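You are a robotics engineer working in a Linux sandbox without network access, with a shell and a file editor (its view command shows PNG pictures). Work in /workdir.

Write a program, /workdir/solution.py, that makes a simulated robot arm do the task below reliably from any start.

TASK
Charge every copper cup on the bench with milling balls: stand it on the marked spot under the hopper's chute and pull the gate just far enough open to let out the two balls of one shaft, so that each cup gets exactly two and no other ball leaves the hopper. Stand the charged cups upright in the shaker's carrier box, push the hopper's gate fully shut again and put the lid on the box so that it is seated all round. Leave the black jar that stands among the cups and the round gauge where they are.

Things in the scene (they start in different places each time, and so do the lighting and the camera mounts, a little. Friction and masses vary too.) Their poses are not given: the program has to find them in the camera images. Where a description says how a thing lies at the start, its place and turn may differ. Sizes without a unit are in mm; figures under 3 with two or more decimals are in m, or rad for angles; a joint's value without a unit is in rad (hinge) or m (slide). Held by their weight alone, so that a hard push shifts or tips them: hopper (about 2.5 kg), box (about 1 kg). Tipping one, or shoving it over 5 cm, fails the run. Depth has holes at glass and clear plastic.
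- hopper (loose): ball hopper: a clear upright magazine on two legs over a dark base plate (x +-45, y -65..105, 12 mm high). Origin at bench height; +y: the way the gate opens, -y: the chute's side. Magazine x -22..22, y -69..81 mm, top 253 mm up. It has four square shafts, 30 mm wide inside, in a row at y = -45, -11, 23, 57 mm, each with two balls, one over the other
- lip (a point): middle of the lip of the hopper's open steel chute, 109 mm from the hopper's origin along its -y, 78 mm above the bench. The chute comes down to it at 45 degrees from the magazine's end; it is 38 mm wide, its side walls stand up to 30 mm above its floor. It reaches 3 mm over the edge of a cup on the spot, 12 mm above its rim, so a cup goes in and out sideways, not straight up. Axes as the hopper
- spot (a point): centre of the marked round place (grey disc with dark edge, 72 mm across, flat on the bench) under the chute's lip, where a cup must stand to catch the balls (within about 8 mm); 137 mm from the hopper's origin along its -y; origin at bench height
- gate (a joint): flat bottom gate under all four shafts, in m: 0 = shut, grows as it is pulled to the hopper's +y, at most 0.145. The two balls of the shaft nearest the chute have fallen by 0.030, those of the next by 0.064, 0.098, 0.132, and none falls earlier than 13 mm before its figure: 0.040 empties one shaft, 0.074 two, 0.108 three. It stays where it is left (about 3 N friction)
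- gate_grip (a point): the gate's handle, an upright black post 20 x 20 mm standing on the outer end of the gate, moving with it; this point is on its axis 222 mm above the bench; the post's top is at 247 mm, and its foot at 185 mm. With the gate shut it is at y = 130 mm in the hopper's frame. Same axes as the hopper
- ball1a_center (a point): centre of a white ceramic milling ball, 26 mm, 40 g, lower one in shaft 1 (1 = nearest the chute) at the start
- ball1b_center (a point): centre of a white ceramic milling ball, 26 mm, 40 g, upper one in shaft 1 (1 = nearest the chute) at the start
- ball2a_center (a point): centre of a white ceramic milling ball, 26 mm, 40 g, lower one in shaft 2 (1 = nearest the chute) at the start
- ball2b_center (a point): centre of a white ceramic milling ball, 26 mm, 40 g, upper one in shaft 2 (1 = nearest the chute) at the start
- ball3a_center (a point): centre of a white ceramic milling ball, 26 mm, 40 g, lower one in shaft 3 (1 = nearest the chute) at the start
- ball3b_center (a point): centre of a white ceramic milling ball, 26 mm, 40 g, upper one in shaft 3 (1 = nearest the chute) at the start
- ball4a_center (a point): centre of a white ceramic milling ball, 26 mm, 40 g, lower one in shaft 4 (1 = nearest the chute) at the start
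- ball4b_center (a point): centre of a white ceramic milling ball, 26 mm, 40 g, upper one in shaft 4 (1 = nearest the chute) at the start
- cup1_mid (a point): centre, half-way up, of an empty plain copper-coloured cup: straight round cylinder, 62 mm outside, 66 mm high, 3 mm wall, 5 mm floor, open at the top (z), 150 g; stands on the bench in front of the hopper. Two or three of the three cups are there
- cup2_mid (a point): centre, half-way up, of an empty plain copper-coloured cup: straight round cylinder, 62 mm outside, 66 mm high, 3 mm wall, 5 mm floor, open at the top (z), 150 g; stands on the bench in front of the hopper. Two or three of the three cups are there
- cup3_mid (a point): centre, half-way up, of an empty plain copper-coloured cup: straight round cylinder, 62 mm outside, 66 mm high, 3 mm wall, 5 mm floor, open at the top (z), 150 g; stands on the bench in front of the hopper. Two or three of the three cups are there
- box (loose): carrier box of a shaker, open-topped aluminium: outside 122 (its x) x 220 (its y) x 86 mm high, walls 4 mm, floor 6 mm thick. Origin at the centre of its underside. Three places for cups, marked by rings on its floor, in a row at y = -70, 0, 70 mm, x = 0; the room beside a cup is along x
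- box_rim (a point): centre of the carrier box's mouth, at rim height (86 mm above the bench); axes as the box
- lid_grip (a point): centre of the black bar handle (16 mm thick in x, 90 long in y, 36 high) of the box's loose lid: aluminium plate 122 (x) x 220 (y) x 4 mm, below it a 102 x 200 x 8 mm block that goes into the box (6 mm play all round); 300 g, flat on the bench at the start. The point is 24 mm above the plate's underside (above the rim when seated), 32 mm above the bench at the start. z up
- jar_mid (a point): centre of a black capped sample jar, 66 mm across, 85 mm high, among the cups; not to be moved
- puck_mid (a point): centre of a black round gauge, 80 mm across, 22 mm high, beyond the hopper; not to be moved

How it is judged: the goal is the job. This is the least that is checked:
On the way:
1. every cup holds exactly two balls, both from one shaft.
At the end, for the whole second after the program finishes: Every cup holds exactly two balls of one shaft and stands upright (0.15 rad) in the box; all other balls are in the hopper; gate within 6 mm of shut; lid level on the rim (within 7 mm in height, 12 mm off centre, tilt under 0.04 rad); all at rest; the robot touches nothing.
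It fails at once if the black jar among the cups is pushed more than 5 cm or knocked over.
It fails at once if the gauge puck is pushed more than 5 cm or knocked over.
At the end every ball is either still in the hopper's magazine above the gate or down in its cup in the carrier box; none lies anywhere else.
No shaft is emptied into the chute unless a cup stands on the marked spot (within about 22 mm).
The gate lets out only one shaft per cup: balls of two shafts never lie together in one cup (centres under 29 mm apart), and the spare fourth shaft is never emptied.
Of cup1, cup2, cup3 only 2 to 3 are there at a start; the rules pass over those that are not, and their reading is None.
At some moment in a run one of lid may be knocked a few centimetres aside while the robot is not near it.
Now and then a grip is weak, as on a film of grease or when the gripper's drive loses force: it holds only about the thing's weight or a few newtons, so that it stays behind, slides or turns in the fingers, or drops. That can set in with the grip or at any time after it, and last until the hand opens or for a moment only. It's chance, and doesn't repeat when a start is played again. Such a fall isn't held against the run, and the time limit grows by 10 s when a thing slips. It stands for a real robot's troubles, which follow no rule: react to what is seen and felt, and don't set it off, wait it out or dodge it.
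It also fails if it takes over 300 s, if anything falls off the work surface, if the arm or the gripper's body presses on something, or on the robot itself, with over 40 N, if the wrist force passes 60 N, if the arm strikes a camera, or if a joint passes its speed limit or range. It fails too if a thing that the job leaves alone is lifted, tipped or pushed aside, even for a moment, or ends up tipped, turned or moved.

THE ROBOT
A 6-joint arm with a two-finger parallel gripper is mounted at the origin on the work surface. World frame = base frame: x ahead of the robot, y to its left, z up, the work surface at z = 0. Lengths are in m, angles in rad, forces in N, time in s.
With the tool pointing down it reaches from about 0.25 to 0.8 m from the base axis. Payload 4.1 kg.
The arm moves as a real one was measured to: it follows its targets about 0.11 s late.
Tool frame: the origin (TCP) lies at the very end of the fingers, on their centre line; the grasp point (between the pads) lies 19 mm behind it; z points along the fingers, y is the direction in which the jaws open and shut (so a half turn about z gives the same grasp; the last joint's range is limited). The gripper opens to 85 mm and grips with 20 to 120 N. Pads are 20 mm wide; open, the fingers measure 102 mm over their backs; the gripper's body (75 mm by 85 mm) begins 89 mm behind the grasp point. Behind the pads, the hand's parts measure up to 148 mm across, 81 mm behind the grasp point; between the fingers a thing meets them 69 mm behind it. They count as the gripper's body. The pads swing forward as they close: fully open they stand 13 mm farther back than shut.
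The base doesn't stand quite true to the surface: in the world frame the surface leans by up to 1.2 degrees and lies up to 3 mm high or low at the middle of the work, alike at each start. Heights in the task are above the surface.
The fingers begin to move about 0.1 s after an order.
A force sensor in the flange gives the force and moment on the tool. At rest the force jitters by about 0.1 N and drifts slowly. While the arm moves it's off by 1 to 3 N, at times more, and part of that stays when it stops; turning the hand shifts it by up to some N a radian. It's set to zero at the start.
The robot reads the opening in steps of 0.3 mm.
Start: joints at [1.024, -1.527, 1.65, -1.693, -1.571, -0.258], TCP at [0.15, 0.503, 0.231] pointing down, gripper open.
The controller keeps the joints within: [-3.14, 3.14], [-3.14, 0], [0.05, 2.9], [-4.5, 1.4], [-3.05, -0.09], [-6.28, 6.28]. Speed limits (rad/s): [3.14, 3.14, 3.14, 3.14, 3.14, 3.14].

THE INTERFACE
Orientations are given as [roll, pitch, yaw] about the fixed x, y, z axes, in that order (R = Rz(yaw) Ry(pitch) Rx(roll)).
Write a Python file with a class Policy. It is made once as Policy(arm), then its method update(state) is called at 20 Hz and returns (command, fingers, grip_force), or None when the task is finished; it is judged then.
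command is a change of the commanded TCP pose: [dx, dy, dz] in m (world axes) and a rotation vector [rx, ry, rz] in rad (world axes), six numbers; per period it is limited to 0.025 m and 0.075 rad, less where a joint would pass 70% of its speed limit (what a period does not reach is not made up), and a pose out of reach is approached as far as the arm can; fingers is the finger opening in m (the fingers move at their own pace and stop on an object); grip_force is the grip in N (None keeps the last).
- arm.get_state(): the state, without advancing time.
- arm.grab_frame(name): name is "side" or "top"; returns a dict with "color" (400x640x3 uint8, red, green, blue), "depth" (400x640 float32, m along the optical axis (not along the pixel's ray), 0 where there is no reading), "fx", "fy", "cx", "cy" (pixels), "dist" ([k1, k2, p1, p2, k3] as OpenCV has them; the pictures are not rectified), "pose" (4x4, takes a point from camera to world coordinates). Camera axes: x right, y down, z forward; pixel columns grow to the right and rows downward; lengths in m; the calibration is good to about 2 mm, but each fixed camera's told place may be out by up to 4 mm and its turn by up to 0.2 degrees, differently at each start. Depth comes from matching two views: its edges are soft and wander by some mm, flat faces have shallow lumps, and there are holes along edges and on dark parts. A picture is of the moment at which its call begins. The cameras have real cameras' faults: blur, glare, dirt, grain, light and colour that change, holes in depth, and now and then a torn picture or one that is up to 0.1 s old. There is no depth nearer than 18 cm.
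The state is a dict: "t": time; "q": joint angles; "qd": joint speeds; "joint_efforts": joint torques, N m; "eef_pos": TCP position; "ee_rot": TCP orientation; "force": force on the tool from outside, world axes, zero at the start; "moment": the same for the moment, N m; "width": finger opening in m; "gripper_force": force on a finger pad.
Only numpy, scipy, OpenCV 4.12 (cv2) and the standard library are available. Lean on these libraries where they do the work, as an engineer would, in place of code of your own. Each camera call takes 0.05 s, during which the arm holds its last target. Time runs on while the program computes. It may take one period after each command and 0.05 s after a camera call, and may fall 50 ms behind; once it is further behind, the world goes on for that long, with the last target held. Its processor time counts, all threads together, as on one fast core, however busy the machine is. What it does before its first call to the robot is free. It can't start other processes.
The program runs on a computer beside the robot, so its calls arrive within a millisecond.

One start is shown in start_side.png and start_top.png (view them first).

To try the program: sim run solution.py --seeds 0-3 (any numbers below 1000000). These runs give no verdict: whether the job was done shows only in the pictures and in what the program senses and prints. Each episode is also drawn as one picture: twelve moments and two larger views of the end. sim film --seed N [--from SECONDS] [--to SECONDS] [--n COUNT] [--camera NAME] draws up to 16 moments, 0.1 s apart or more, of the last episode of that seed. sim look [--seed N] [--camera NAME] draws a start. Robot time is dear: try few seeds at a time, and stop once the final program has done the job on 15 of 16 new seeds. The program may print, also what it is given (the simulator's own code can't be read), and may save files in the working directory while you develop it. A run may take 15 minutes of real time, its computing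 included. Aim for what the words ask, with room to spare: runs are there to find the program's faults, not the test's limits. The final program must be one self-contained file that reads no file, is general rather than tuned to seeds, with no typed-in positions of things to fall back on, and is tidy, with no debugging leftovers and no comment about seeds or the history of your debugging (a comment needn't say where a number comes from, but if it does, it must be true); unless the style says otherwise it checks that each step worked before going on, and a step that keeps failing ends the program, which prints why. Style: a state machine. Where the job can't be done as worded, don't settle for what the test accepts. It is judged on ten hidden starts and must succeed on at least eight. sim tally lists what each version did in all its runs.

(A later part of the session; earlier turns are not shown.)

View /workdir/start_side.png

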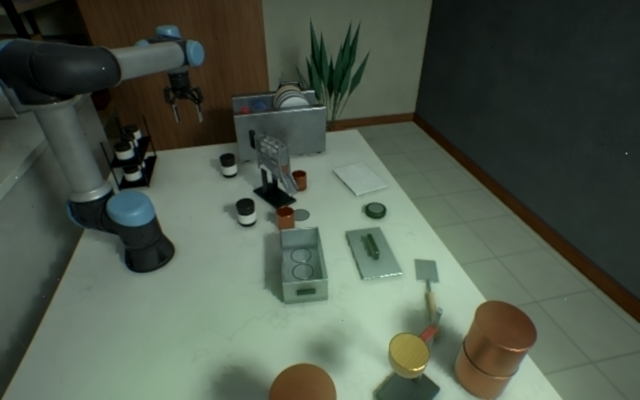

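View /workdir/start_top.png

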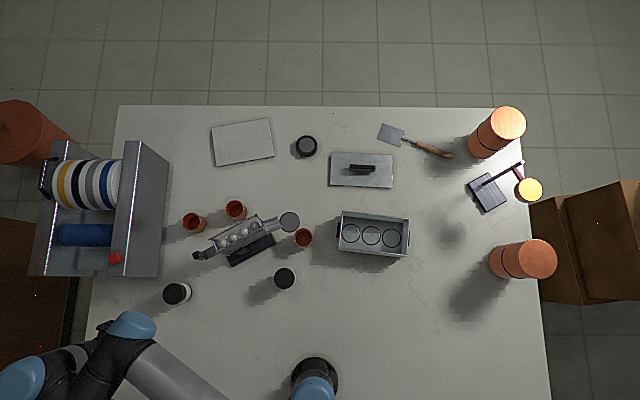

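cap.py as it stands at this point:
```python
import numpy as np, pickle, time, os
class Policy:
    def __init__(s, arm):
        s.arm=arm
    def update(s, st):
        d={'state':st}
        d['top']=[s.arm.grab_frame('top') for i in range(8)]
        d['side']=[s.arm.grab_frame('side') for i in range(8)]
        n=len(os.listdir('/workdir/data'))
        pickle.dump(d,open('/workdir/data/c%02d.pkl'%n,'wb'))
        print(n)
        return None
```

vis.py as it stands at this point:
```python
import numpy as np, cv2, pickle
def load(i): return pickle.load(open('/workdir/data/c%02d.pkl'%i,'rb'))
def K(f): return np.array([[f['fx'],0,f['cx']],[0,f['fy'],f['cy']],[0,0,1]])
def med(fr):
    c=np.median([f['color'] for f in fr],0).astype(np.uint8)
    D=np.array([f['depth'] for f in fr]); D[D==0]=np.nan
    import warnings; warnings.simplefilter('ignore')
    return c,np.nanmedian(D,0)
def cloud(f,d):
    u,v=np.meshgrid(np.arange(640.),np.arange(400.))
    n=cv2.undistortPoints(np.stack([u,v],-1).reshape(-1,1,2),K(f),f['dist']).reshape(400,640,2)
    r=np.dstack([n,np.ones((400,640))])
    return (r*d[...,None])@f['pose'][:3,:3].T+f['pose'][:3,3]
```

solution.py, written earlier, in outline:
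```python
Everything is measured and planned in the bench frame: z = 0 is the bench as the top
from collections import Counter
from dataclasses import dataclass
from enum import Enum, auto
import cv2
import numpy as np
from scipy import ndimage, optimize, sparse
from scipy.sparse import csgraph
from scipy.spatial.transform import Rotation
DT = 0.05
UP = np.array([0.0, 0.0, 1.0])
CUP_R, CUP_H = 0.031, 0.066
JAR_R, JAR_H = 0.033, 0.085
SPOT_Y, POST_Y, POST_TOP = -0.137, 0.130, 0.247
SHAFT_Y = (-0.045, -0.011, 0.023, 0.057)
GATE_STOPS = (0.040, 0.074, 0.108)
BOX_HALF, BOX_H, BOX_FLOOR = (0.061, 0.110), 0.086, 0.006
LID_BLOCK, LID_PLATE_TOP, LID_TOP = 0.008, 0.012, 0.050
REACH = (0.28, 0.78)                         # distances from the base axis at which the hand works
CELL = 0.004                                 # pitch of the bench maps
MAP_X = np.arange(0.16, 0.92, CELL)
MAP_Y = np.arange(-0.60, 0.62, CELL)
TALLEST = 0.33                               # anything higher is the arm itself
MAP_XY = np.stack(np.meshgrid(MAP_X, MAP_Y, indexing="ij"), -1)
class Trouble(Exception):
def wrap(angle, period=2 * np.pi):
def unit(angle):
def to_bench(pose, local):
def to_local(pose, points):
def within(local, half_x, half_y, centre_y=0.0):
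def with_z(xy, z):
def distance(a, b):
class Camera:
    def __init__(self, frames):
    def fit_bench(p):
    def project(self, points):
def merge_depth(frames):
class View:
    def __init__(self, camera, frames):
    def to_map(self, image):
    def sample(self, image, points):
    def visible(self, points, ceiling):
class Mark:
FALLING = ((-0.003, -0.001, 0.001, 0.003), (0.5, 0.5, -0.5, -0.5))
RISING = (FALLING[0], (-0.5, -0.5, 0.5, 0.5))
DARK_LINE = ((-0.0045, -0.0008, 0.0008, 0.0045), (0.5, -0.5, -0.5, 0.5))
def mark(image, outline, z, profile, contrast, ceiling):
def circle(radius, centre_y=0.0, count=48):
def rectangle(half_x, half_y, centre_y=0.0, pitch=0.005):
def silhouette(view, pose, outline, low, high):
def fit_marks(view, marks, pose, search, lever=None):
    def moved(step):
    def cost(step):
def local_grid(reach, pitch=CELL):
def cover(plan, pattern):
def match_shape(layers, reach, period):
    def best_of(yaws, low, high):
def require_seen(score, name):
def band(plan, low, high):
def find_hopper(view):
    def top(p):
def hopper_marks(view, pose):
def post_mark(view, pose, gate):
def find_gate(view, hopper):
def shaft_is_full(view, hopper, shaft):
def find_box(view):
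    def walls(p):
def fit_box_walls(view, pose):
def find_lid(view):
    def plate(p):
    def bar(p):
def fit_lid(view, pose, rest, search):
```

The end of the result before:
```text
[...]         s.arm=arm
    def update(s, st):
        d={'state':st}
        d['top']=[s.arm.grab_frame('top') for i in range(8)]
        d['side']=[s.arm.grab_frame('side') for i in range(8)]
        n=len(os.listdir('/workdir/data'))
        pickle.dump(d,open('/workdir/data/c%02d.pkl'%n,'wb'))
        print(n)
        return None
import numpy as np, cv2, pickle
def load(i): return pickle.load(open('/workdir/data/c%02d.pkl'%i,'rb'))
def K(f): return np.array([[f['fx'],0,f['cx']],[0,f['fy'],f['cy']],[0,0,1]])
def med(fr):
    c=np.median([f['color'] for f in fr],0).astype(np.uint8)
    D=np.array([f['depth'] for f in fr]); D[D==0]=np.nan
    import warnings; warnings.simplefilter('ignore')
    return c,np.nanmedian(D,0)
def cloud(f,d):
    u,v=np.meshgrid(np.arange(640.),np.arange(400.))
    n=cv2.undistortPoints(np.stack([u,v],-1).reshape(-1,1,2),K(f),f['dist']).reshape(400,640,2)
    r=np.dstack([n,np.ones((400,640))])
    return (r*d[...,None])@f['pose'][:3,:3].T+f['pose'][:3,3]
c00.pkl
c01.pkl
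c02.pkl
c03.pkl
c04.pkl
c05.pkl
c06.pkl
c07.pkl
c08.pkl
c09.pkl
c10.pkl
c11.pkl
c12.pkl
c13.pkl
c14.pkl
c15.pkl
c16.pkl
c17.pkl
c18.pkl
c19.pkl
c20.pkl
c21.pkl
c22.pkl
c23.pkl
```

```bash
cd /workdir && sim run cap.py --seeds 109 | head -5; cat > gz.py <<'E'
import solution as S, numpy as np
from vis import load
for i in range(25):
    d=load(i); out=[]
    cam=S.Camera(d['top'][:5])
    for fr in (d['top'][:5],d['top'][3:]):
        v=S.View(cam,fr); h=S.find_hopper(v)
        p=S.to_local(h,v.points[S.band(v.height,0.232,0.256)])
        along=p[S.within(p,0.016,0.095,S.POST_Y+0.070),1]
        h2,c=S.fit_marks(v,S.hopper_marks(v,h),h,0.006,0.12)
        out.append('gate %.1f med %.1f n %d refit %s %.2f'%(S.find_gate(v,h)*1e3,(np.median(along)-S.POST_Y)*1e3,len(along),np.round(1e3*S.to_local(h,h2[:2]),1),c))
    print(i,np.round(h,3),' | '.join(out))
E
python gz.py
```

```text
seed 109: ran (2.1 s)
  peaks (forces smoothed over 0.04 s; joint_speed as a share of its limit): {'wrist_N': 0.02, 'joint_speed': 0.0}
  printed:
    24
1 run
0 [0.611 0.071 0.226] gate 0.2 med -2.6 n 31 refit [-0.2 -0.1] 0.55 | gate 0.3 med -2.2 n 30 refit [-0.1 -0. ] 0.54
1 [0.488 0.211 0.628] gate -0.5 med -3.4 n 21 refit [-0.2  0.5] 0.78 | gate -0.6 med -3.0 n 24 refit [-0.2  0.4] 0.77
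2 [ 0.625  0.047 -0.195] gate -1.1 med -1.6 n 23 refit [1.  0.4] 0.88 | gate -1.1 med -1.8 n 27 refit [1.  0.5] 0.89
3 [0.623 0.059 0.38 ] gate 0.6 med -0.4 n 34 refit [-0.1 -0.2] 0.85 | gate 0.7 med -1.0 n 32 refit [-0.1 -0.3] 0.86
4 [0.556 0.242 0.508] gate 0.2 med -3.2 n 28 refit [-0.1 -0.1] 0.82 | gate 0.2 med -2.4 n 36 refit [-0.2 -0.2] 0.83
5 [0.615 0.194 0.01 ] gate -0.6 med -1.8 n 32 refit [0.6 0.5] 0.85 | gate -0.5 med -2.7 n 30 refit [0.7 0.5] 0.83
6 [ 0.57   0.074 -0.107] gate 0.4 med 0.5 n 30 refit [ 7.5 -0.3] 0.81 | gate 0.4 med -0.6 n 26 refit [ 6.7 -0.5] 0.81
7 [0.618 0.254 0.485] gate -0.1 med -2.6 n 18 refit [0.6 0.1] 0.70 | gate -0.0 med -1.6 n 27 refit [0.6 0.1] 0.71
8 [ 0.584  0.175 -0.005] gate 0.4 med -0.4 n 26 refit [ 0.2 -0. ] 0.87 | gate 0.3 med 0.5 n 20 refit [ 0.1 -0.1] 0.87
9 [ 0.657  0.079 -0.018] gate 0.5 med 0.4 n 23 refit [-0.2 -0.4] 0.87 | gate 0.5 med 0.6 n 23 refit [-0.1 -0.5] 0.88
10 [ 0.658  0.099 -0.028] gate -0.2 med 0.5 n 29 refit [0.4 0.3] 0.91 | gate -0.2 med -0.6 n 29 refit [0.5 0.2] 0.90
11 [0.637 0.148 2.638] gate -1.8 med -1.1 n 30 refit [0.4 0.9] 0.71 | gate 0.3 med 2.8 n 56 refit [-0.6  9.8] 0.23
12 [0.465 0.251 0.62 ] gate -0.2 med 0.9 n 34 refit [ 0.6 -0.1] 0.81 | gate -0.1 med 0.0 n 37 refit [ 0.6 -0.1] 0.82
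13 [ 0.643  0.084 -0.219] gate 0.4 med -2.2 n 24 refit [ 0.1 -0.2] 0.85 | gate 0.3 med -2.9 n 22 refit [ 0.1 -0.2] 0.85
14 [ 0.604  0.063 -0.247] gate -0.1 med 0.2 n 28 refit [0.5 0. ] 0.85 | gate -0.1 med 0.1 n 28 refit [ 0.7 -0.1] 0.85
15 [ 0.458  0.213 -0.193] gate 0.9 med 0.1 n 27 refit [-0.5 -0.1] 0.75 | gate 1.1 med -1.7 n 25 refit [-0.5 -0.1] 0.75
16 [0.46  0.063 0.197] gate 0.3 med -0.3 n 22 refit [-0.3 -0.7] 0.84 | gate 0.3 med -0.4 n 23 refit [-0.2 -0.5] 0.79
17 [ 0.597  0.145 -0.11 ] gate -1.4 med -0.4 n 28 refit [0.3 0.4] 0.86 | gate -1.3 med -0.5 n 28 refit [0.4 0.5] 0.86
18 [0.615 0.218 0.171] gate 0.8 med -2.5 n 31 refit [ 0.1 -0.4] 0.90 | gate 0.9 med -2.9 n 31 refit [ 0.3 -0.4] 0.91
19 [0.468 0.214 0.494] gate -0.7 med -2.8 n 32 refit [-0.8  0.6] 0.87 | gate -0.8 med -1.9 n 34 refit [-0.8  0.6] 0.87
20 [ 0.457  0.136 -0.071] gate -0.6 med -0.3 n 30 refit [-0.3  0.2] 0.82 | gate -1.0 med 0.8 n 27 refit [-0.2  0.2] 0.82
21 [0.606 0.22  0.162] gate 0.2 med 2.4 n 21 refit [ 0.4 -0.1] 0.91 | gate 0.2 med 0.2 n 22 refit [ 0.5 -0.1] 0.92
22 [0.624 0.085 0.095] gate -0.5 med -2.5 n 27 refit [0.2 0.5] 0.84 | gate -0.5 med -1.2 n 27 refit [0.2 0.4] 0.84
23 [ 0.616  0.145 -0.241] gate 0.7 med -2.7 n 29 refit [ 0.3 -0.4] 0.84 | gate 0.7 med -1.6 n 31 refit [ 0.3 -0.4] 0.84
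24 [0.5   0.232 0.481] gate 1.7 med -2.7 n 32 refit [-0.1 -0.6] 0.88 | gate 1.7 med -3.5 n 34 refit [-0.1 -0.7] 0.87
```

```bash
cd /workdir && sim run dev.py --seeds 109; cat lg.py
```

```text
seed 109: ran (174.38 s, 11.38 s of it while the program computed)
  peaks (forces smoothed over 0.04 s; joint_speed as a share of its limit): {'wrist_N': 8.42, 'joint_speed': 0.57}
  printed:
    /workdir/runs/r1799228046896444751.pkl
      0.0 SURVEY     0.1s F0 gate 0.0 em 0 S[-166.5 -121.6]f5 S[-152.7    8.8]f5 S[-105.8  295. ]f7 lid[ 61.4 267.7]0.355 r0.000
      0.1 CALIBRATE 14.4s F7 gate 1.8 em 0 S[-169.9 -128.3]f7 S[-105.9  295.1]f7 S[-152.7    8.9]f4 lid[ 61.5 267.3]0.362 r0.000 off[-0.1129  7.5145  6.0853]
     14.5 STAND_CUP  9.5s F9 early 0.5
     24.0 LOOK       3.1s F6 gate 1.9 em 0 S[-169.9 -128.2]f6 S[-0.3  1.4]f5 S[-105.7  295.2]f6 lid[ 61.7 266.8]0.377 r0.000
     27.1 PULL_GATE  5.9s F7 early 
     33.0 LOOK       1.9s F3 gate 44.6 em 1 S[-169.9 -128.2]f7 S[-105.7  295.2]f6 S[  5.5 -10.5]f18* lid[ 61.4 267.4]0.372 r0.000
     34.9 PACK_CUP  15.8s F9 early -0.9
     50.6 LOOK       2.8s F3 gate 44.6 em 1 B[-0.3 63.6]f23* S[-169.9 -128.1]f7 S[-105.9  295. ]f7 lid[ 61.5 267.3]0.380 r0.000
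     53.4 STAND_CUP  9.4s F6 early 1.1
     62.7 LOOK       3.1s F3 gate 44.7 em 1 B[-0.3 63.5]f23* S[-105.7  295.2]f7 S[-0.4  3.2]f4 lid[ 61.7 267. ]0.370 r0.000
     65.8 PULL_GATE  5.6s F7 early 
     71.5 LOOK       1.8s F3 gate 78.4 em 2 B[-0.3 63.5]f21* S[-105.7  295.2]f7 S[  0.1 -10. ]f21* lid[ 61.4 267.7]0.373 r0.000
     73.3 PACK_CUP  16.5s F8 early 2.3
     89.8 LOOK       2.8s F2 gate 78.7 em 2 B[-0.2 63.8]f22* S[-105.8  295.1]f8 B[ -0.3 -71.2]f25* lid[ 61.4 267.9]0.383 r0.000
     92.6 STAND_CUP 11.9s F10 early -0.3
    104.5 LOOK       3.1s F4 gate 78.4 em 2 B[-0.3 63.5]f21* S[ 0.  -0.9]f5 B[ -0.3 -71.4]f27* lid[ 61.4 267.7]0.362 r0.000
    107.6 PULL_GATE  5.6s F7 early 
    113.2 LOOK       1.8s F4 gate 112.9 em 3 B[-0.3 63.6]f22* B[ -0.3 -71.4]f26* S[ -1. -13.]f20* lid[ 61.4 267.8]0.368 r0.000
    115.0 PACK_CUP  16.3s F7 early -1.0
    131.3 LOOK       2.8s F3 gate 112.9 em 3 B[-0.2 63.2]f23* B[ -0.2 -71.5]f27* B[-0.3 -7.2]f26* lid[ 61.5 267.6]0.368 r0.000
    134.1 SHUT_GATE  8.8s F6 early 
    142.8 LOOK       1.9s F4 gate 3.9 em 3 B[-0.2 63.1]f21* B[ -0.3 -71.6]f26* B[-0.3 -7.2]f26* lid[ 61.7 267.2]0.388 r0.000
    144.8 SHUT_GATE  4.6s F6 early 
    149.4 LOOK       1.9s F3 gate 8.3 em 3 B[-0.2 63.2]f21* B[ -0.3 -71.6]f28* B[-0.4 -7.1]f27* lid[ 61.5 267.4]0.370 r0.000
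    151.3 SHUT_GATE  5.2s F7 early 
    156.5 LOOK       1.9s F3 gate 3.9 em 3 B[-0.3 63.1]f22* B[ -0.2 -71.7]f27* B[-0.3 -7.2]f27* lid[ 61.6 267.5]0.365 r0.000
    158.4 SHUT_GATE  4.6s F6 early 
    163.0 LOOK       2.0s F3 gate 8.3 em 3 B[-0.2 63.2]f22* B[ -0.2 -71.6]f25* B[-0.3 -7.2]f25* lid[ 61.8 267. ]0.372 r0.000
    165.0 SHUT_GATE  5.2s F6 early 
    170.2 LOOK       1.9s F3 gate 3.9 em 3 B[-0.2 63.2]f22* B[ -0.2 -71.5]f26* B[-0.3 -7.4]f26* lid[ 61.7 266.7]0.358 r0.000
    Stopped: SHUT_GATE was needed more than 5 times: it did not have the wanted result.
seed 109 drawn, picture: /workdir/pics/film_49_109.png
1 run
import pickle,sys,glob,numpy as np
np.set_printoptions(precision=1,suppress=True,linewidth=200)
f=sorted(glob.glob('runs/*.pkl'))[int(sys.argv[1])] if len(sys.argv[1])<4 else glob.glob('runs/*%s*.pkl'%sys.argv[1])[0]
L=pickle.load(open(f,'rb'))['log']; k=int(sys.argv[4]) if len(sys.argv)>4 else 1
for t,c,p,m,F,M,w,gf,ld,q in [l for l in L if float(sys.argv[2])<=l[0]<=float(sys.argv[3])][::k]:
    print('%.2f'%t,c,p[:3]*1e3,'%.2f %.2f'%(p[3],p[4]),(m-p[:3])*1e3,F,'%.1f %.1f'%(w*1e3,gf),ld,'q3 %.2f'%q[2])
```

```bash
cd /workdir && python lg.py 896444751 137.4 142.9 2; echo; python lg.py 896444751 146.5 149.5 2; echo; python lg.py 896444751 153.2 156.5 2; echo;  python lg.py 896444751 29.5 33 3
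```

```text
137.43 SHUT_GATE [387.7 447.5 310. ] -1.09 0.00 [ 3.  -4.3  0. ] [-0.3  2.5  0.4] 43.9 0.0 None q3 1.25
137.53 SHUT_GATE [387.7 447.5 310. ] -1.09 0.00 [ 0.4 -0.6 -0. ] [0.4 1.4 0.1] 43.9 0.0 None q3 1.25
137.63 SHUT_GATE [387.7 447.5 307.5] -1.09 0.00 [ 0.  -0.1  2.5] [ 0.1  1.  -0.4] 43.9 0.0 None q3 1.24
137.73 SHUT_GATE [387.7 447.5 295. ] -1.09 0.00 [ 0.  0. 14.] [-0.1  0.6  0.8] 43.9 0.0 None q3 1.25
137.83 SHUT_GATE [387.7 447.5 275. ] -1.09 0.00 [ 0.2  0.2 26.6] [0.6 0.6 1.7] 43.9 0.0 None q3 1.27
137.93 SHUT_GATE [387.7 447.5 255. ] -1.09 0.00 [ 0.2  0.2 30.4] [-0.   0.5  1.3] 43.9 0.0 None q3 1.31
138.03 SHUT_GATE [387.7 447.5 235.5] -1.09 0.00 [ 0.2  0.1 30.4] [1.3 0.8 0.5] 43.9 0.0 None q3 1.36
138.13 SHUT_GATE [387.7 447.5 224. ] -1.09 0.00 [ 0.1  0.1 22.2] [ 0.9  2.  -1. ] 43.9 0.0 None q3 1.41
138.23 SHUT_GATE [387.7 447.5 222. ] -1.09 0.00 [-0.1 -0.1  8.5] [-0.   0.8 -0.6] 43.9 0.0 None q3 1.45
138.33 SHUT_GATE [387.7 447.5 222. ] -1.09 0.00 [-0.2 -0.1  1.4] [0.8 1.  0.5] 43.9 0.0 None q3 1.46
138.43 SHUT_GATE [387.7 447.5 222. ] -1.09 0.00 [-0.1 -0.   0.2] [0.7 1.8 0.2] 43.9 0.0 None q3 1.47
138.53 SHUT_GATE [387.7 447.5 222. ] -1.09 0.00 [-0. -0.  0.] [0.5 1.8 0.2] 43.9 0.0 None q3 1.47
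138.63 SHUT_GATE [387.7 447.5 222. ] -1.09 0.00 [-0.  0. -0.] [-0.1  1.9  1.7] 30.6 1.1 None q3 1.47
138.73 SHUT_GATE [387.7 447.5 222. ] -1.09 0.00 [ 0.3 -0.1  0.4] [ 2.1 -0.4  3.5] 18.8 23.8 None q3 1.47
138.83 SHUT_GATE [387.7 447.5 222. ] -1.09 0.00 [ 0.3 -0.1  0.4] [ 1.9 -0.2  3.9] 18.8 24.0 None q3 1.47
138.93 SHUT_GATE [388.8 445.3 222. ] -1.09 0.00 [-0.9  2.1  0.4] [ 1.8 -0.1  4. ] 18.8 24.0 None q3 1.47
139.03 SHUT_GATE [391.1 440.8 222. ] -1.09 0.00 [-2.9  6.   0.4] [-0.1  5.3  3.2] 18.8 23.9 None q3 1.47
139.13 SHUT_GATE [393.4 436.4 222. ] -1.09 0.00 [-3.5  7.2  0.4] [-0.2  4.9  3.5] 18.8 23.9 None q3 1.47
139.23 SHUT_GATE [395.8 432.  222. ] -1.09 0.00 [-3.6  7.3  0.4] [-0.4  5.4  3.6] 18.8 23.9 None q3 1.48
139.33 SHUT_GATE [398.1 427.5 222. ] -1.09 0.00 [-3.6  7.3  0.4] [-0.5  5.2  3.2] 18.8 23.9 None q3 1.48
139.43 SHUT_GATE [400.4 423.1 222. ] -1.09 0.00 [-3.6  7.3  0.4] [0.2 4.8 3.6] 18.8 23.9 None q3 1.49
139.53 SHUT_GATE [402.7 418.7 222. ] -1.09 0.00 [-3.6  7.3  0.4] [-0.2  4.4  2. ] 18.8 23.9 None q3 1.49
139.63 SHUT_GATE [405.  414.2 222. ] -1.09 0.00 [-3.6  7.3  0.3] [-0.1  4.8  3.3] 18.8 23.9 None q3 1.50
139.73 SHUT_GATE [407.3 409.8 222. ] -1.09 0.00 [-3.6  7.3  0.3] [0.3 4.5 2.1] 18.8 23.9 None q3 1.50
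139.83 SHUT_GATE [409.6 405.4 222. ] -1.09 0.00 [-3.6  7.3  0.3] [0.1 5.3 2.5] 18.8 23.9 None q3 1.51
139.93 SHUT_GATE [411.9 400.9 222. ] -1.09 0.00 [-3.6  7.3  0.3] [-0.4  4.9  2.7] 18.8 23.9 None q3 1.51
140.03 SHUT_GATE [414.3 396.5 222. ] -1.09 0.00 [-3.6  7.3  0.3] [-0.   5.3  3.1] 18.8 23.9 None q3 1.52
140.13 SHUT_GATE [416.6 392.1 222. ] -1.09 0.00 [-3.6  7.3  0.3] [0.6 5.7 2.5] 18.8 23.8 None q3 1.52
140.23 SHUT_GATE [418.9 387.6 222. ] -1.09 0.00 [-3.6  7.3  0.3] [-0.5  4.4  2.1] 18.8 23.8 None q3 1.52
140.33 SHUT_GATE [421.2 383.2 222. ] -1.09 0.00 [-3.6  7.3  0.3] [-0.6  5.6  2.2] 18.8 23.8 None q3 1.53
140.43 SHUT_GATE [423.5 378.8 222. ] -1.09 0.00 [-3.6  7.3  0.3] [-0.4  4.9  2.7] 18.8 23.8 None q3 1.53
140.53 SHUT_GATE [425.8 374.3 222. ] -1.09 0.00 [-3.6  7.3  0.3] [-0.5  4.2  1.6] 18.8 23.8 None q3 1.54
140.63 SHUT_GATE [428.1 369.9 222. ] -1.09 0.00 [-3.6  7.3  0.2] [0.6 4.9 1.5] 18.8 23.8 None q3 1.54
140.73 SHUT_GATE [430.5 365.5 222. ] -1.09 0.00 [-3.6  7.3  0.2] [0.1 4.9 2.4] 18.8 23.8 None q3 1.54
140.83 SHUT_GATE [432.8 361.  222. ] -1.09 0.00 [-3.6  7.3  0.2] [-0.5  4.8  2.6] 18.8 23.8 None q3 1.55
140.93 SHUT_GATE [435.1 356.6 222. ] -1.09 0.00 [-3.6  7.3  0.2] [0.8 4.6 1.9] 18.8 23.8 None q3 1.55
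141.03 SHUT_GATE [437.4 352.2 222. ] -1.09 0.00 [-3.6  7.3  0.2] [0.5 5.4 1.3] 18.8 23.8 None q3 1.55
141.13 SHUT_GATE [438.1 350.9 222. ] -1.09 0.00 [-2.   4.2  0.2] [1.4 4.2 2.5] 18.8 23.8 None q3 1.56
141.23 SHUT_GATE [438.1 350.9 222. ] -1.09 0.00 [-0.4  1.2  0.2] [-0.2  4.   1.7] 18.8 23.8 None q3 1.56
141.33 SHUT_GATE [438.3 350.4 222. ] -1.09 0.00 [-0.3  1.   0.2] [-0.3  4.5  1.6] 18.8 23.7 None q3 1.56
141.43 SHUT_GATE [438.6 349.8 222. ] -1.09 0.00 [-0.4  1.2  0.2] [-0.1  4.7  1.5] 18.8 23.7 None q3 1.56
141.53 SHUT_GATE [438.9 349.3 222. ] -1.09 0.00 [-0.5  1.2  0.2] [0.  4.6 1.8] 18.8 23.7 None q3 1.56
141.63 SHUT_GATE [439.2 348.8 222. ] -1.09 0.00 [-0.4  1.2  0.2] [-0.   4.6  1.8] 18.8 23.7 None q3 1.56
141.73 SHUT_GATE [439.4 348.2 222. ] -1.09 0.00 [-0.5  1.2  0.2] [0.2 4.4 1.7] 18.8 23.7 None q3 1.56
141.83 SHUT_GATE [439.7 347.7 222. ] -1.09 0.00 [-0.5  1.2  0.2] [0.4 4.  1.7] 18.8 23.7 None q3 1.56
141.93 SHUT_GATE [440.  347.2 222. ] -1.09 0.00 [-0.5  1.2  0.2] [0.2 4.8 2.2] 18.8 23.7 None q3 1.56
142.03 SHUT_GATE [440.3 346.7 222. ] -1.09 0.00 [-0.5  1.2  0.2] [-0.5  5.6  2.2] 18.8 23.7 None q3 1.56
142.13 SHUT_GATE [440.6 346.1 222. ] -1.09 0.00 [-0.5  1.2  0.2] [-0.   5.9  1.9] 18.8 23.7 None q3 1.56
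142.23 SHUT_GATE [440.6 346.  222. ] -1.09 0.00 [-0.2  0.8  0.2] [-0.1  5.3  1.8] 18.8 23.7 None q3 1.56
142.33 SHUT_GATE [440.6 346.  222. ] -1.09 0.00 [-0.1  0.5  0.2] [0.  5.6 1.4] 18.8 23.7 None q3 1.56
142.43 SHUT_GATE [440.6 346.  222. ] -1.09 0.00 [-0.   0.4  0.2] [-0.1  5.4  1.4] 18.8 23.7 None q3 1.56
142.53 SHUT_GATE [440.6 346.  222. ] -1.09 0.00 [-0.  0. -0.] [0.7 1.8 0.2] 32.1 0.0 None q3 1.56
142.63 SHUT_GATE [440.6 346.  222. ] -1.09 0.00 [-0.  0. -0.] [0.7 1.6 0.5] 43.9 0.0 None q3 1.56
142.73 SHUT_GATE [440.6 346.  222. ] -1.09 0.00 [-0.  0. -0.] [0.6 1.7 0.3] 43.9 0.0 None q3 1.56
142.83 LOOK [440.6 346.  224.5] -1.09 0.00 [-0.   0.  -2.5] [0.5 1.6 0.4] 43.9 0.0 None q3 1.56

146.53 SHUT_GATE [426.2 355.2 310. ] -1.09 0.00 [-43.5  13.2   0. ] [2.6 0.9 0.1] 43.9 0.0 None q3 1.42
146.62 SHUT_GATE [437.2 351.2 310. ] -1.09 0.00 [-24.6   8.4  -0.2] [2.2 0.8 0.5] 43.9 0.0 None q3 1.38
146.72 SHUT_GATE [438.1 350.8 310. ] -1.09 0.00 [-7.7  2.8 -0.3] [ 1.2  0.5 -0.2] 43.9 0.0 None q3 1.35
146.82 SHUT_GATE [438.1 350.8 310. ] -1.09 0.00 [-1.3  0.4 -0.2] [ 0.9  0.8 -0.4] 43.9 0.0 None q3 1.34
146.93 SHUT_GATE [438.1 350.8 302.5] -1.09 0.00 [-0.1  0.   7.3] [0.8 1.1 0.4] 43.9 0.0 None q3 1.34
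147.03 SHUT_GATE [438.1 350.8 285. ] -1.09 0.00 [ 0.1  0.1 21.4] [1.2 1.7 1.4] 43.9 0.0 None q3 1.35
147.12 SHUT_GATE [438.1 350.8 265. ] -1.09 0.00 [ 0.3  0.2 29.3] [0.  0.9 2.2] 43.9 0.0 None q3 1.38
147.22 SHUT_GATE [438.1 350.8 245. ] -1.09 0.00 [ 0.2  0.1 30.8] [0.5 0.8 0.5] 43.9 0.0 None q3 1.43
147.32 SHUT_GATE [438.1 350.8 228.5] -1.09 0.00 [ 0.2  0.1 27.5] [ 0.7  1.1 -0.2] 43.9 0.0 None q3 1.48
147.43 SHUT_GATE [438.1 350.8 222. ] -1.09 0.00 [ 0.   0.  15.5] [ 1.   0.8 -0.5] 43.9 0.0 None q3 1.52
147.53 SHUT_GATE [438.1 350.8 222. ] -1.09 0.00 [-0.2 -0.1  3.9] [ 0.6  1.3 -0.2] 43.9 0.0 None q3 1.55
147.62 SHUT_GATE [438.1 350.8 222. ] -1.09 0.00 [-0.1 -0.   0.5] [1.4 1.3 0.3] 43.9 0.0 None q3 1.56
147.72 SHUT_GATE [438.1 350.8 222. ] -1.09 0.00 [-0. -0.  0.] [0.9 0.9 0.5] 43.9 0.0 None q3 1.56
147.82 SHUT_GATE [438.1 350.8 222. ] -1.09 0.00 [-0.  0.  0.] [0.9 1.1 0.6] 38.0 0.0 None q3 1.56
147.93 SHUT_GATE [438.1 350.8 222. ] -1.09 0.00 [ 0.2 -0.3  0.1] [ 2.8 -4.1  3.3] 23.1 1.4 None q3 1.56
148.03 SHUT_GATE [438.1 350.8 222. ] -1.09 0.00 [ 0.3 -0.2  0.4] [ 1.3 -1.5  4.2] 18.8 23.3 None q3 1.56
148.12 SHUT_GATE [438.1 350.8 222. ] -1.09 0.00 [ 0.3 -0.2  0.4] [ 1.2 -1.6  4.4] 18.8 23.3 None q3 1.56
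148.22 SHUT_GATE [438.1 350.9 222. ] -1.09 0.00 [ 0.3 -0.3  0.4] [ 1.4 -1.3  4.6] 18.8 23.3 None q3 1.56
148.32 SHUT_GATE [438.2 350.6 222. ] -1.09 0.00 [0.2 0.  0.4] [ 1.5 -2.2  4.8] 18.8 23.3 None q3 1.56
148.43 SHUT_GATE [438.5 350.1 222. ] -1.09 0.00 [-0.   0.4  0.4] [ 1.3 -1.   4.6] 18.8 23.3 None q3 1.56
148.53 SHUT_GATE [438.8 349.6 222. ] -1.09 0.00 [-0.3  0.9  0.4] [-0.1  2.3  4.6] 18.8 23.3 None q3 1.56
148.62 SHUT_GATE [438.5 350.4 222.4] -1.09 0.00 [ 0.1 -0.1  0. ] [-0.2  3.8  3.8] 18.8 23.2 None q3 1.56
148.72 SHUT_GATE [438.5 350.4 222.4] -1.09 0.00 [-0.  -0.   0.1] [0.6 1.9 1.5] 18.8 23.0 None q3 1.56
148.82 SHUT_GATE [438.5 350.4 222.4] -1.09 0.00 [-0.   0.   0.1] [0.2 1.3 1.3] 18.8 23.0 None q3 1.56
148.93 SHUT_GATE [438.5 350.4 222.4] -1.09 0.00 [-0.   0.   0.1] [0.4 1.4 1.5] 18.8 23.0 None q3 1.56
149.03 SHUT_GATE [438.5 350.4 222.4] -1.09 0.00 [-0.1 -0.  -0.1] [0.8 1.1 0.7] 24.7 0.0 None q3 1.56
149.12 SHUT_GATE [438.5 350.4 222.4] -1.09 0.00 [-0.  0. -0.] [0.7 1.1 0.8] 39.8 0.0 None q3 1.56
149.22 SHUT_GATE [438.5 350.4 222.4] -1.09 0.00 [-0.  0. -0.] [0.7 1.  0.5] 43.9 0.0 None q3 1.56
149.32 SHUT_GATE [438.5 350.4 222.4] -1.09 0.00 [-0.  0. -0.] [0.8 1.1 0.8] 43.9 0.0 None q3 1.56
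149.43 LOOK [438.5 350.4 229.9] -1.09 0.00 [-0.1 -0.  -7.5] [0.6 1.2 0.1] 43.9 0.0 None q3 1.56

153.20 SHUT_GATE [436.1 354.7 310. ] -1.09 0.00 [-14.1   4.8  -0.3] [2.2 0.6 0. ] 43.9 0.0 None q3 1.36
153.30 SHUT_GATE [436.1 354.7 310. ] -1.09 0.00 [-3.   1.  -0.3] [1.2 1.4 0.3] 43.9 0.0 None q3 1.34
153.40 SHUT_GATE [436.1 354.7 307.5] -1.09 0.00 [-0.4  0.1  2.3] [0.3 1.  0.5] 43.9 0.0 None q3 1.34
153.50 SHUT_GATE [436.1 354.7 295. ] -1.09 0.00 [ 0.   0.  13.9] [0.  1.6 1.4] 43.9 0.0 None q3 1.34
153.60 SHUT_GATE [436.1 354.7 275. ] -1.09 0.00 [ 0.2  0.1 26.5] [0.3 0.8 1.1] 43.9 0.0 None q3 1.36
153.70 SHUT_GATE [436.1 354.7 255. ] -1.09 0.00 [ 0.2  0.2 30.4] [0.  1.6 2. ] 43.9 0.0 None q3 1.40
153.80 SHUT_GATE [436.1 354.7 235.5] -1.09 0.00 [ 0.2  0.1 30.4] [ 0.5  1.  -0.2] 43.9 0.0 None q3 1.45
153.90 SHUT_GATE [436.1 354.7 224. ] -1.09 0.00 [ 0.1  0.1 22.2] [0.5 0.5 0.1] 43.9 0.0 None q3 1.50
154.00 SHUT_GATE [436.1 354.7 222. ] -1.09 0.00 [-0.1 -0.   8.5] [ 1.6  0.  -0.7] 43.9 0.0 None q3 1.54
154.10 SHUT_GATE [436.1 354.7 222. ] -1.09 0.00 [-0.2 -0.1  1.5] [-0.3  0.3 -0.3] 43.9 0.0 None q3 1.55
154.20 SHUT_GATE [436.1 354.7 222. ] -1.09 0.00 [-0.1 -0.   0.2] [0.7 0.8 1. ] 43.9 0.0 None q3 1.56
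154.30 SHUT_GATE [436.1 354.7 222. ] -1.09 0.00 [-0. -0.  0.] [0.7 0.7 1. ] 43.9 0.0 None q3 1.56
154.40 SHUT_GATE [436.1 354.7 222. ] -1.09 0.00 [-0.  0. -0.] [0.8 0.8 1.1] 30.6 0.0 None q3 1.56
154.50 SHUT_GATE [436.1 354.7 222. ] -1.09 0.00 [ 0.3 -0.2  0.4] [ 1.2 -1.   3.1] 18.8 23.1 None q3 1.56
154.60 SHUT_GATE [436.1 354.7 222. ] -1.09 0.00 [ 0.3 -0.2  0.4] [ 0.9 -1.1  4.5] 18.8 23.3 None q3 1.56
154.70 SHUT_GATE [437.2 352.5 222. ] -1.09 0.00 [-0.9  2.   0.4] [ 0.8 -0.8  4.5] 18.8 23.3 None q3 1.56
154.80 SHUT_GATE [438.1 350.9 222. ] -1.09 0.00 [-1.5  3.2  0.4] [-1.3  5.4  4.5] 18.8 23.2 None q3 1.56
154.90 SHUT_GATE [438.1 350.9 222. ] -1.09 0.00 [-0.4  1.1  0.4] [-0.7  4.1  3.4] 18.8 23.3 None q3 1.56
155.00 SHUT_GATE [438.3 350.4 222. ] -1.09 0.00 [-0.3  1.   0.4] [-1.   4.4  3. ] 18.8 23.3 None q3 1.56
155.10 SHUT_GATE [438.6 349.8 222. ] -1.09 0.00 [-0.4  1.2  0.4] [-1.1  3.9  3.2] 18.8 23.3 None q3 1.56
155.20 SHUT_GATE [438.9 349.3 222. ] -1.09 0.00 [-0.4  1.2  0.4] [-1.1  3.9  3.3] 18.8 23.3 None q3 1.56
155.30 SHUT_GATE [439.2 348.8 222. ] -1.09 0.00 [-0.4  1.2  0.4] [-0.2  4.2  3.3] 18.8 23.3 None q3 1.56
155.40 SHUT_GATE [439.4 348.2 222. ] -1.09 0.00 [-0.4  1.2  0.4] [-0.4  4.2  3.3] 18.8 23.3 None q3 1.56
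155.50 SHUT_GATE [439.7 347.7 222. ] -1.09 0.00 [-0.4  1.2  0.4] [-0.4  4.6  3.8] 18.8 23.3 None q3 1.56
155.60 SHUT_GATE [440.  347.2 222. ] -1.09 0.00 [-0.4  1.2  0.4] [-0.2  4.7  3.5] 18.8 23.3 None q3 1.56
155.70 SHUT_GATE [440.3 346.7 222. ] -1.09 0.00 [-0.4  1.2  0.4] [-0.7  4.6  3.1] 18.8 23.3 None q3 1.56
155.80 SHUT_GATE [440.6 346.1 222. ] -1.09 0.00 [-0.4  1.2  0.4] [-0.5  3.9  3.1] 18.8 23.3 None q3 1.56
155.90 SHUT_GATE [440.6 346.  222. ] -1.09 0.00 [-0.2  0.8  0.4] [-0.3  3.8  3.4] 18.8 23.3 None q3 1.56
156.00 SHUT_GATE [440.6 346.  222. ] -1.09 0.00 [-0.1  0.5  0.4] [-0.4  3.5  3.6] 18.8 23.3 None q3 1.56
156.10 SHUT_GATE [440.6 346.  222. ] -1.09 0.00 [-0.   0.4  0.4] [-0.1  3.4  3.6] 18.8 23.3 None q3 1.56
156.20 SHUT_GATE [440.6 346.  222. ] -1.09 0.00 [-0.  0.  0.] [ 0.6  0.6 -0.3] 32.1 0.0 None q3 1.56
156.30 SHUT_GATE [440.6 346.  222. ] -1.09 0.00 [-0.  0. -0.] [ 0.5  0.6 -0.2] 43.9 0.0 None q3 1.56
156.40 SHUT_GATE [440.6 346.  222. ] -1.09 0.00 [-0.  0. -0.] [ 0.6  0.6 -0.2] 43.9 0.0 None q3 1.56
156.50 LOOK [440.6 346.  224.5] -1.09 0.00 [-0.   0.  -2.5] [ 0.8  0.6 -0.1] 43.9 0.0 None q3 1.56

29.50 PULL_GATE [439. 349. 310.] -1.09 0.00 [-7.7  3.  -0.1] [1.5 1.9 0.4] 43.9 0.0 None q3 1.35
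29.65 PULL_GATE [439. 349. 310.] -1.09 0.00 [-0.6  0.2 -0.1] [0.2 0.7 0.2] 43.9 0.0 None q3 1.34
29.80 PULL_GATE [439.  349.  302.5] -1.09 0.00 [-0.   0.   7.4] [0.4 0.2 0.7] 43.9 0.0 None q3 1.34
29.95 PULL_GATE [439. 349. 275.] -1.09 0.00 [ 0.2  0.1 26.5] [-0.5  0.9  1.8] 43.9 0.0 None q3 1.36
30.10 PULL_GATE [439. 349. 245.] -1.09 0.00 [ 0.2  0.1 30.8] [0.4 1.  0.8] 43.9 0.0 None q3 1.43
30.25 PULL_GATE [439. 349. 224.] -1.09 0.00 [ 0.1  0.1 22.2] [ 1.6 -0.   0.9] 43.9 0.0 None q3 1.50
30.40 PULL_GATE [439. 349. 222.] -1.09 0.00 [-0.2 -0.1  3.9] [0.1 0.6 0.5] 43.9 0.0 None q3 1.55
30.55 PULL_GATE [439. 349. 222.] -1.09 0.00 [-0.1 -0.   0.2] [0.8 0.4 1.2] 43.9 0.0 None q3 1.56
30.70 PULL_GATE [439. 349. 222.] -1.09 0.00 [-0. -0.  0.] [0.8 1.2 1.8] 38.0 0.0 None q3 1.56
30.85 PULL_GATE [439. 349. 222.] -1.09 0.00 [ 0.3 -0.2  0.4] [ 1.5 -1.   3.5] 18.8 23.0 None q3 1.56
31.00 PULL_GATE [439. 349. 222.] -1.09 0.00 [ 0.3 -0.2  0.4] [ 1.3 -1.1  4.9] 18.8 23.2 None q3 1.56
31.15 PULL_GATE [437. 353. 222.] -1.09 0.00 [ 2.2 -3.8  0.4] [ 1.9 -2.4  5.9] 18.8 23.2 None q3 1.56
31.30 PULL_GATE [434.9 357.  222. ] -1.09 0.00 [ 2.5 -4.4  0.4] [ 1.2 -2.7  4.8] 18.8 23.2 None q3 1.56
31.45 PULL_GATE [432.8 361.  222. ] -1.09 0.00 [ 2.5 -4.4  0.4] [ 1.2 -3.4  4.9] 18.8 23.2 None q3 1.55
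31.60 PULL_GATE [430.7 365.  222. ] -1.09 0.00 [ 2.5 -4.4  0.4] [ 0.4 -3.7  4.7] 18.8 23.2 None q3 1.55
31.75 PULL_GATE [428.6 369.  222. ] -1.09 0.00 [ 2.5 -4.4  0.4] [ 0.9 -3.2  5. ] 18.8 23.2 None q3 1.55
31.90 PULL_GATE [426.6 373.  222. ] -1.09 0.00 [ 2.5 -4.4  0.4] [-0.2 -3.1  5.4] 18.8 23.2 None q3 1.55
32.05 PULL_GATE [424.5 376.9 222. ] -1.09 0.00 [ 2.5 -4.4  0.4] [ 1.7 -3.5  5.4] 18.8 23.3 None q3 1.54
32.20 PULL_GATE [422.4 380.9 222. ] -1.09 0.00 [ 2.5 -4.4  0.4] [ 1.  -2.8  5.6] 18.8 23.2 None q3 1.54
32.35 PULL_GATE [421.4 382.8 222. ] -1.09 0.00 [ 1.4 -2.3  0.4] [ 1.4 -2.6  4.5] 18.8 23.1 None q3 1.54
32.50 PULL_GATE [421.4 382.8 222. ] -1.09 0.00 [ 0.4 -0.4  0.4] [ 1.2 -2.8  3.7] 18.8 23.0 None q3 1.53
32.65 PULL_GATE [421.4 382.8 222. ] -1.09 0.00 [ 0. -0.  0.] [ 0.1  0.5 -0.3] 32.1 0.0 None q3 1.54
32.80 PULL_GATE [421.4 382.8 222. ] -1.09 0.00 [ 0. -0.  0.] [ 0.7  0.5 -0. ] 43.9 0.0 None q3 1.54
32.95 LOOK [421.4 382.8 224.5] -1.09 0.00 [-0.   0.  -2.5] [ 0.4  0.2 -0.2] 43.9 0.0 None q3 1.54
```

```bash
cd /workdir && cat rep.py; ls runs/*.pkl | while read f; do echo $f $(ls ${f%.pkl}_*.fr | wc -l); done; cat > sc.py <<'E'
import solution as S, numpy as np
from vis import load
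for i in range(25):
    d=load(i); out=[]
    cam=S.Camera(d['top'][:5])
    mid=cam.bench_rot.apply((0.5,0,0))[2]+cam.bench_origin[2]
    cs=S.Camera(d['side'][:5]); mids=cs.bench_rot.apply((0.5,0,0))[2]+cs.bench_origin[2]
    for fr in (d['top'][:5],d['top'][3:]):
        v=S.View(cam,fr); b=S.find_box(v)
        ys=[]
        for y in (-.07,0,.07):
            p,c=S.fit_marks(v,[S.mark(v.light,S.circle(S.CUP_R,y),S.BOX_FLOOR,S.DARK_LINE,0.3,0.022)],b,0.003)
            ys.append(S.to_local(b,p[:2])[1]*1e3)
        out.append('%s scale %.2f%%'%(np.round(ys,1),(ys[2]-ys[0])/1.4))
    print(i,'eye',np.round(cam.eye,3),'fx %.1f'%cam.matrix[0,0],'mid %.1f side %.1f'%(mid*1e3,mids*1e3),np.round(b,2),' | '.join(out))
E
python sc.py
```

```text
from solution import *
from vis import med
import glob,pickle,sys
def replay(key):
    sc=None
    for f in sorted(glob.glob('runs/*%s*_*.fr'%key)):
        st,cur,fr=pickle.load(open(f,'rb'))
        if sc is None: cam=Camera(fr); v=View(cam,fr); sc=Scene(v)
        else:
            v=View(cam,fr)
            try: sc.refresh(v)
            except Trouble as e: print(e)
        yield sc,v,fr,st
runs/r1799225164618822889.pkl 15
runs/r1799225410474618522.pkl 13
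runs/r1799225410491998698.pkl 22
runs/r1799225763099786834.pkl 1
runs/r1799225805998807558.pkl 14
runs/r1799225806013661460.pkl 18
runs/r1799225806034220271.pkl 15
runs/r1799225806054580241.pkl 13
runs/r1799226754791441347.pkl 10
runs/r1799226880740674316.pkl 13
runs/r1799228046896444751.pkl 16
0 eye [ 0.328 -0.02   1.267] fx 366.7 mid -3.7 side -2.8 [ 0.36 -0.31 -0.02] [-0.1 -0.1  0.2] scale 0.25% | [-0.1 -0.1  0.2] scale 0.23%
1 eye [ 0.311 -0.006  1.284] fx 366.7 mid 1.8 side -6.2 [ 0.35 -0.28 -0.09] [ 0.1  0.1 -0.2] scale -0.21% | [ 0.1  0.  -0.2] scale -0.22%
2 eye [0.325 0.006 1.283] fx 366.7 mid 6.2 side 2.9 [ 0.38 -0.26  0.12] [ 0.2  0.1 -0.5] scale -0.54% | [ 0.3  0.1 -0.4] scale -0.51%
3 eye [ 0.338 -0.014  1.293] fx 366.7 mid -2.2 side -7.2 [ 0.47 -0.24 -0.1 ] [ 0.1  0.1 -0.2] scale -0.21% | [ 0.1  0.1 -0.3] scale -0.24%
4 eye [ 0.311 -0.024  1.295] fx 366.7 mid -5.7 side -0.9 [ 0.39 -0.31  0.05] [ 0.3 -0.  -0.5] scale -0.58% | [ 0.3 -0.1 -0.5] scale -0.59%
5 eye [0.323 0.002 1.276] fx 366.7 mid 1.6 side 1.1 [ 0.5  -0.2  -0.12] [ 0.4 -0.1 -0. ] scale -0.29% | [ 0.4 -0.1 -0. ] scale -0.29%
6 eye [ 0.35  -0.03   1.281] fx 366.7 mid -3.5 side -3.1 [ 0.45 -0.37 -0.03] [-0.8  0.   0.3] scale 0.78% | [-0.8  0.   0.4] scale 0.82%
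7 eye [ 0.312 -0.021  1.269] fx 366.7 mid 0.4 side -0.9 [ 0.43 -0.35 -0.05] [ 0.2  0.1 -0.2] scale -0.29% | [ 0.2  0.  -0.2] scale -0.24%
8 eye [ 0.345 -0.     1.283] fx 366.7 mid -2.7 side -1.1 [ 0.4  -0.3  -0.06] [ 0.3  0.  -0.1] scale -0.25% | [ 0.2  0.  -0. ] scale -0.15%
9 eye [ 0.324 -0.013  1.294] fx 366.7 mid -3.8 side -3.0 [ 0.49 -0.32  0.04] [-0.1  0.3 -0.1] scale -0.01% | [-0.   0.3 -0.2] scale -0.10%
10 eye [ 0.348 -0.016  1.295] fx 366.7 mid 0.3 side -0.2 [ 0.4  -0.24 -0.06] [ 0.2  0.2 -0.3] scale -0.41% | [ 0.2  0.2 -0.3] scale -0.38%
11 eye [ 0.317 -0.02   1.293] fx 366.7 mid 1.9 side 1.6 [ 0.38 -0.29 -0.04] [ 0.5 -0.1 -0.3] scale -0.56% | [ 0.4 -0.1 -0.3] scale -0.53%
12 eye [ 0.335 -0.002  1.283] fx 366.7 mid -3.5 side 4.4 [ 0.43 -0.27  0.05] [ 0.  -0.  -0.1] scale -0.06% | [ 0.  -0.1 -0.1] scale -0.04%
13 eye [ 0.348 -0.015  1.293] fx 366.7 mid -1.9 side 3.5 [ 0.43 -0.25  0.03] [0.  0.2 0.1] scale 0.09% | [0.1 0.2 0.1] scale 0.01%
14 eye [ 0.343 -0.014  1.283] fx 366.7 mid -1.2 side -6.3 [ 0.33 -0.37  0.09] [0.1 0.1 0. ] scale -0.04% | [0.  0.1 0. ] scale 0.00%
15 eye [ 0.317 -0.005  1.296] fx 366.7 mid -7.0 side -1.5 [ 0.46 -0.38  0.06] [-0.4  0.4  0.5] scale 0.66% | [-0.4  0.4  0.6] scale 0.66%
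16 eye [ 0.324 -0.036  1.29 ] fx 366.7 mid -3.0 side -0.4 [ 0.45 -0.32  0.07] [-0.4  0.2  0.2] scale 0.38% | [-0.4  0.2  0.2] scale 0.39%
17 eye [0.348 0.002 1.276] fx 366.7 mid -0.5 side 0.0 [ 0.41 -0.38  0.14] [ 0.3  0.1 -0.3] scale -0.40% | [ 0.3  0.1 -0.3] scale -0.39%
18 eye [ 0.333 -0.026  1.3  ] fx 366.7 mid -9.7 side 4.4 [ 0.51 -0.37  0.12] [-0.3  0.3 -0.2] scale 0.11% | [-0.3  0.3 -0.1] scale 0.13%
19 eye [ 0.345 -0.018  1.284] fx 366.7 mid 1.2 side -2.9 [ 0.54 -0.33 -0.09] [ 0.2  0.1 -0.4] scale -0.37% | [ 0.2  0.1 -0.3] scale -0.37%
20 eye [0.342 0.002 1.291] fx 366.7 mid -1.0 side -4.9 [ 0.4  -0.41 -0.02] [-0.4  0.5 -0.2] scale 0.15% | [-0.4  0.5 -0.1] scale 0.17%
21 eye [0.344 0.009 1.273] fx 366.7 mid 0.4 side -5.2 [ 0.34 -0.28 -0.07] [ 0.3  0.5 -0.4] scale -0.46% | [ 0.3  0.5 -0.4] scale -0.45%
22 eye [ 0.319 -0.02   1.263] fx 366.7 mid -0.6 side -0.1 [ 0.52 -0.37 -0.01] [ 0.2 -0.1 -0. ] scale -0.19% | [ 0.2 -0.2 -0. ] scale -0.12%
23 eye [ 0.335 -0.007  1.305] fx 366.7 mid -7.2 side -0.7 [ 0.55 -0.38  0.13] [-0.3  0.2  0.1] scale 0.22% | [-0.3  0.2  0.3] scale 0.41%
24 eye [ 3.260e-01 -1.000e-03  1.283e+00] fx 366.7 mid -9.1 side -1.5 [ 0.57 -0.36 -0.06] [-0.5 -0.3  0.7] scale 0.83% | [-0.5 -0.2  0.3] scale 0.58%
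```

```bash
cd /workdir && cat > pe.py <<'E'
from rep import *
import os
np.set_printoptions(precision=1,suppress=True,linewidth=200)
for f in sorted(glob.glob('runs/*.pkl')):
    key=os.path.basename(f)[:-4]; L=pickle.load(open(f,'rb'))['log']
    ev=[]
    for a,b in zip(L,L[1:]):
        if a[8] and not b[8] and a[1] in('PACK_CUP','STAND_CUP','CLOSE_BOX'): ev.append((a[0],a[1],a[2]))
    for a,b in zip(L,L[1:]):
        if a[1]=='PULL_GATE' and b[1]!=a[1]: ev.append((a[0],a[1],a[2]))
    ev.sort(key=lambda e:e[0]); out=[]
    try:
      for k,(sc,v,fr,st) in enumerate(replay(key)):
        if k==0:
            b=sc.box; ys=[to_local(b,fit_marks(v,[mark(v.light,circle(CUP_R,y),BOX_FLOOR,DARK_LINE,0.3,0.022)],b,0.003)[0][:2])[1]*1e3 for y in(-.07,.07)]
            cam=v.camera; g0=find_gate(v,sc.hopper)
            print(key[-6:],'ring %.2f%%'%((ys[1]-ys[0])/1.4),'mid %.1f'%(1e3*(cam.bench_rot.apply((0.5,0,0))[2]+cam.bench_origin[2])),'spot',sc.spot*1e3,'box',sc.box[:2]*1e3,'g0 %.1f'%(g0*1e3))
        while ev and ev[0][0]<st['t']:
            t,c,p=ev.pop(0)
            if c=='PULL_GATE': out.append('G%.1f'%(1e3*(sc.gate-(to_local(sc.hopper,p[:2])[1]-POST_Y))))
            elif c=='CLOSE_BOX': out.append('L'+str(1e3*(sc.lid[:2]-p[:2])))
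            else: out.append(c[0]+str(1e3*min((u.xy-p[:2] for u in sc.cups),key=np.linalg.norm)))
    except Trouble as e: print(e)
    print('    ',' '.join(out))
E
python pe.py
```

```text
822889 ring -0.26% mid -2.3 spot [673.8 -67.8] box [ 473.4 -238.2] g0 0.7
     S[-1.4  1. ] G0.7 P[ 0.6 -1.4] S[ 1.  -1.1] G0.9 P[-0.  -0.9] S[ 1.  -0.8] G1.1 P[ 0.1 -0.5]
618522 ring -0.25% mid 1.8 spot [568.1  99.8] box [ 354.1 -283.4] g0 -0.6
the lid is not to be seen
the lid is not to be seen
     S[-2.8 -1.5] G-2.1 P[-0.5  0.1] S[-1.7 -2.7] G-3.1 P[-0.  -0.2] L[1.5 0.8]
998698 ring 0.20% mid -3.7 spot [642.1 -61.9] box [ 364.3 -314.8] g0 0.2
the lid is not to be seen
the lid is not to be seen
the lid is not to be seen
the lid is not to be seen
the lid is not to be seen
the lid is not to be seen
     S[ 0.4 -5.5] S[-1.6  0.4] G-1.7 P[-1.1 -1.6] S[-0.7 -1.9] G-1.5 P[-1.1 -0.1] L[-0.2  2. ]
786834 ring -0.26% mid 1.6 spot [616.5  57. ] box [ 498.4 -202.6] g0 -0.4
     
807558 ring 0.31% mid -3.0 spot [486.4 -71.5] box [ 445.9 -321.1] g0 0.4
     S[0.2 0.5] G0.1 P[-0.7 -0.3] S[0.  0.8] G0.4 P[-0.7 -0.5] S[ 0.8 -0.5] G0.2 P[-0.8 -0.5] L[-0.4  1.1]
661460 ring -0.38% mid 1.2 spot [533.   93.7] box [ 541.2 -332.2] g0 -0.7
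     S[-2.3  1.3] G-1.1 P[-1.2  0.9] S[-1.1 -0.2] G-1.8 P[-0.2  0.9] S[-0.  -2.8] G-2.1 P[-0.5  0.9]
220271 ring -0.17% mid -0.7 spot [637.2 -50.9] box [ 524.7 -374.8] g0 -0.5
     S[-0.5 -0.8] G-0.9 P[-0.4  0.7] S[-0.5  0.1] G-1.4 P[-0.1 -0.2] S[-0.5 -1.1] G-1.9 P[-0.4  0.3] L[-3.2  0.5]
580241 ring -0.04% mid -3.5 spot [544.1 139.7] box [ 430.3 -272.5] g0 -0.1
     S[ 0.2 -0.2] G-0.6 P[-0.1 -0.3] S[ 1.1 -1.3] G-0.6 P[-0.8  0.4] S[-0.2 -0. ] G-0.9 P[-1. -0.] L[0.3 3.8]
441347 ring -0.29% mid 0.4 spot [681.9 132.9] box [ 432.3 -345.6] g0 -0.2
a cup has fallen over
a cup has fallen over
a cup has fallen over
a cup has fallen over
a cup has fallen over
     S[-1.3 -0.5] G-1.0 P[-27.5  52.9]
674316 ring -0.29% mid 0.4 spot [681.9 132.9] box [ 432.3 -345.6] g0 -0.2
     S[-1.3 -0.2] G-1.3 P[1.  0.2] S[-1.6  1. ] G-0.6 P[ 5.8 -1.3] L[ 0.8 -0.3] L[-0.6  1.4]
444751 ring 0.79% mid -9.1 spot [563.4 110.7] box [ 570.4 -355.1] g0 1.8
     S[-0.3 -0.2] G4.6 P[-0.6 -4.4] S[-1.   1.3] G4.4 P[-0.4 -3.2] S[ 1.1 -2.1] G4.9 P[-0.5 -3.2]
```

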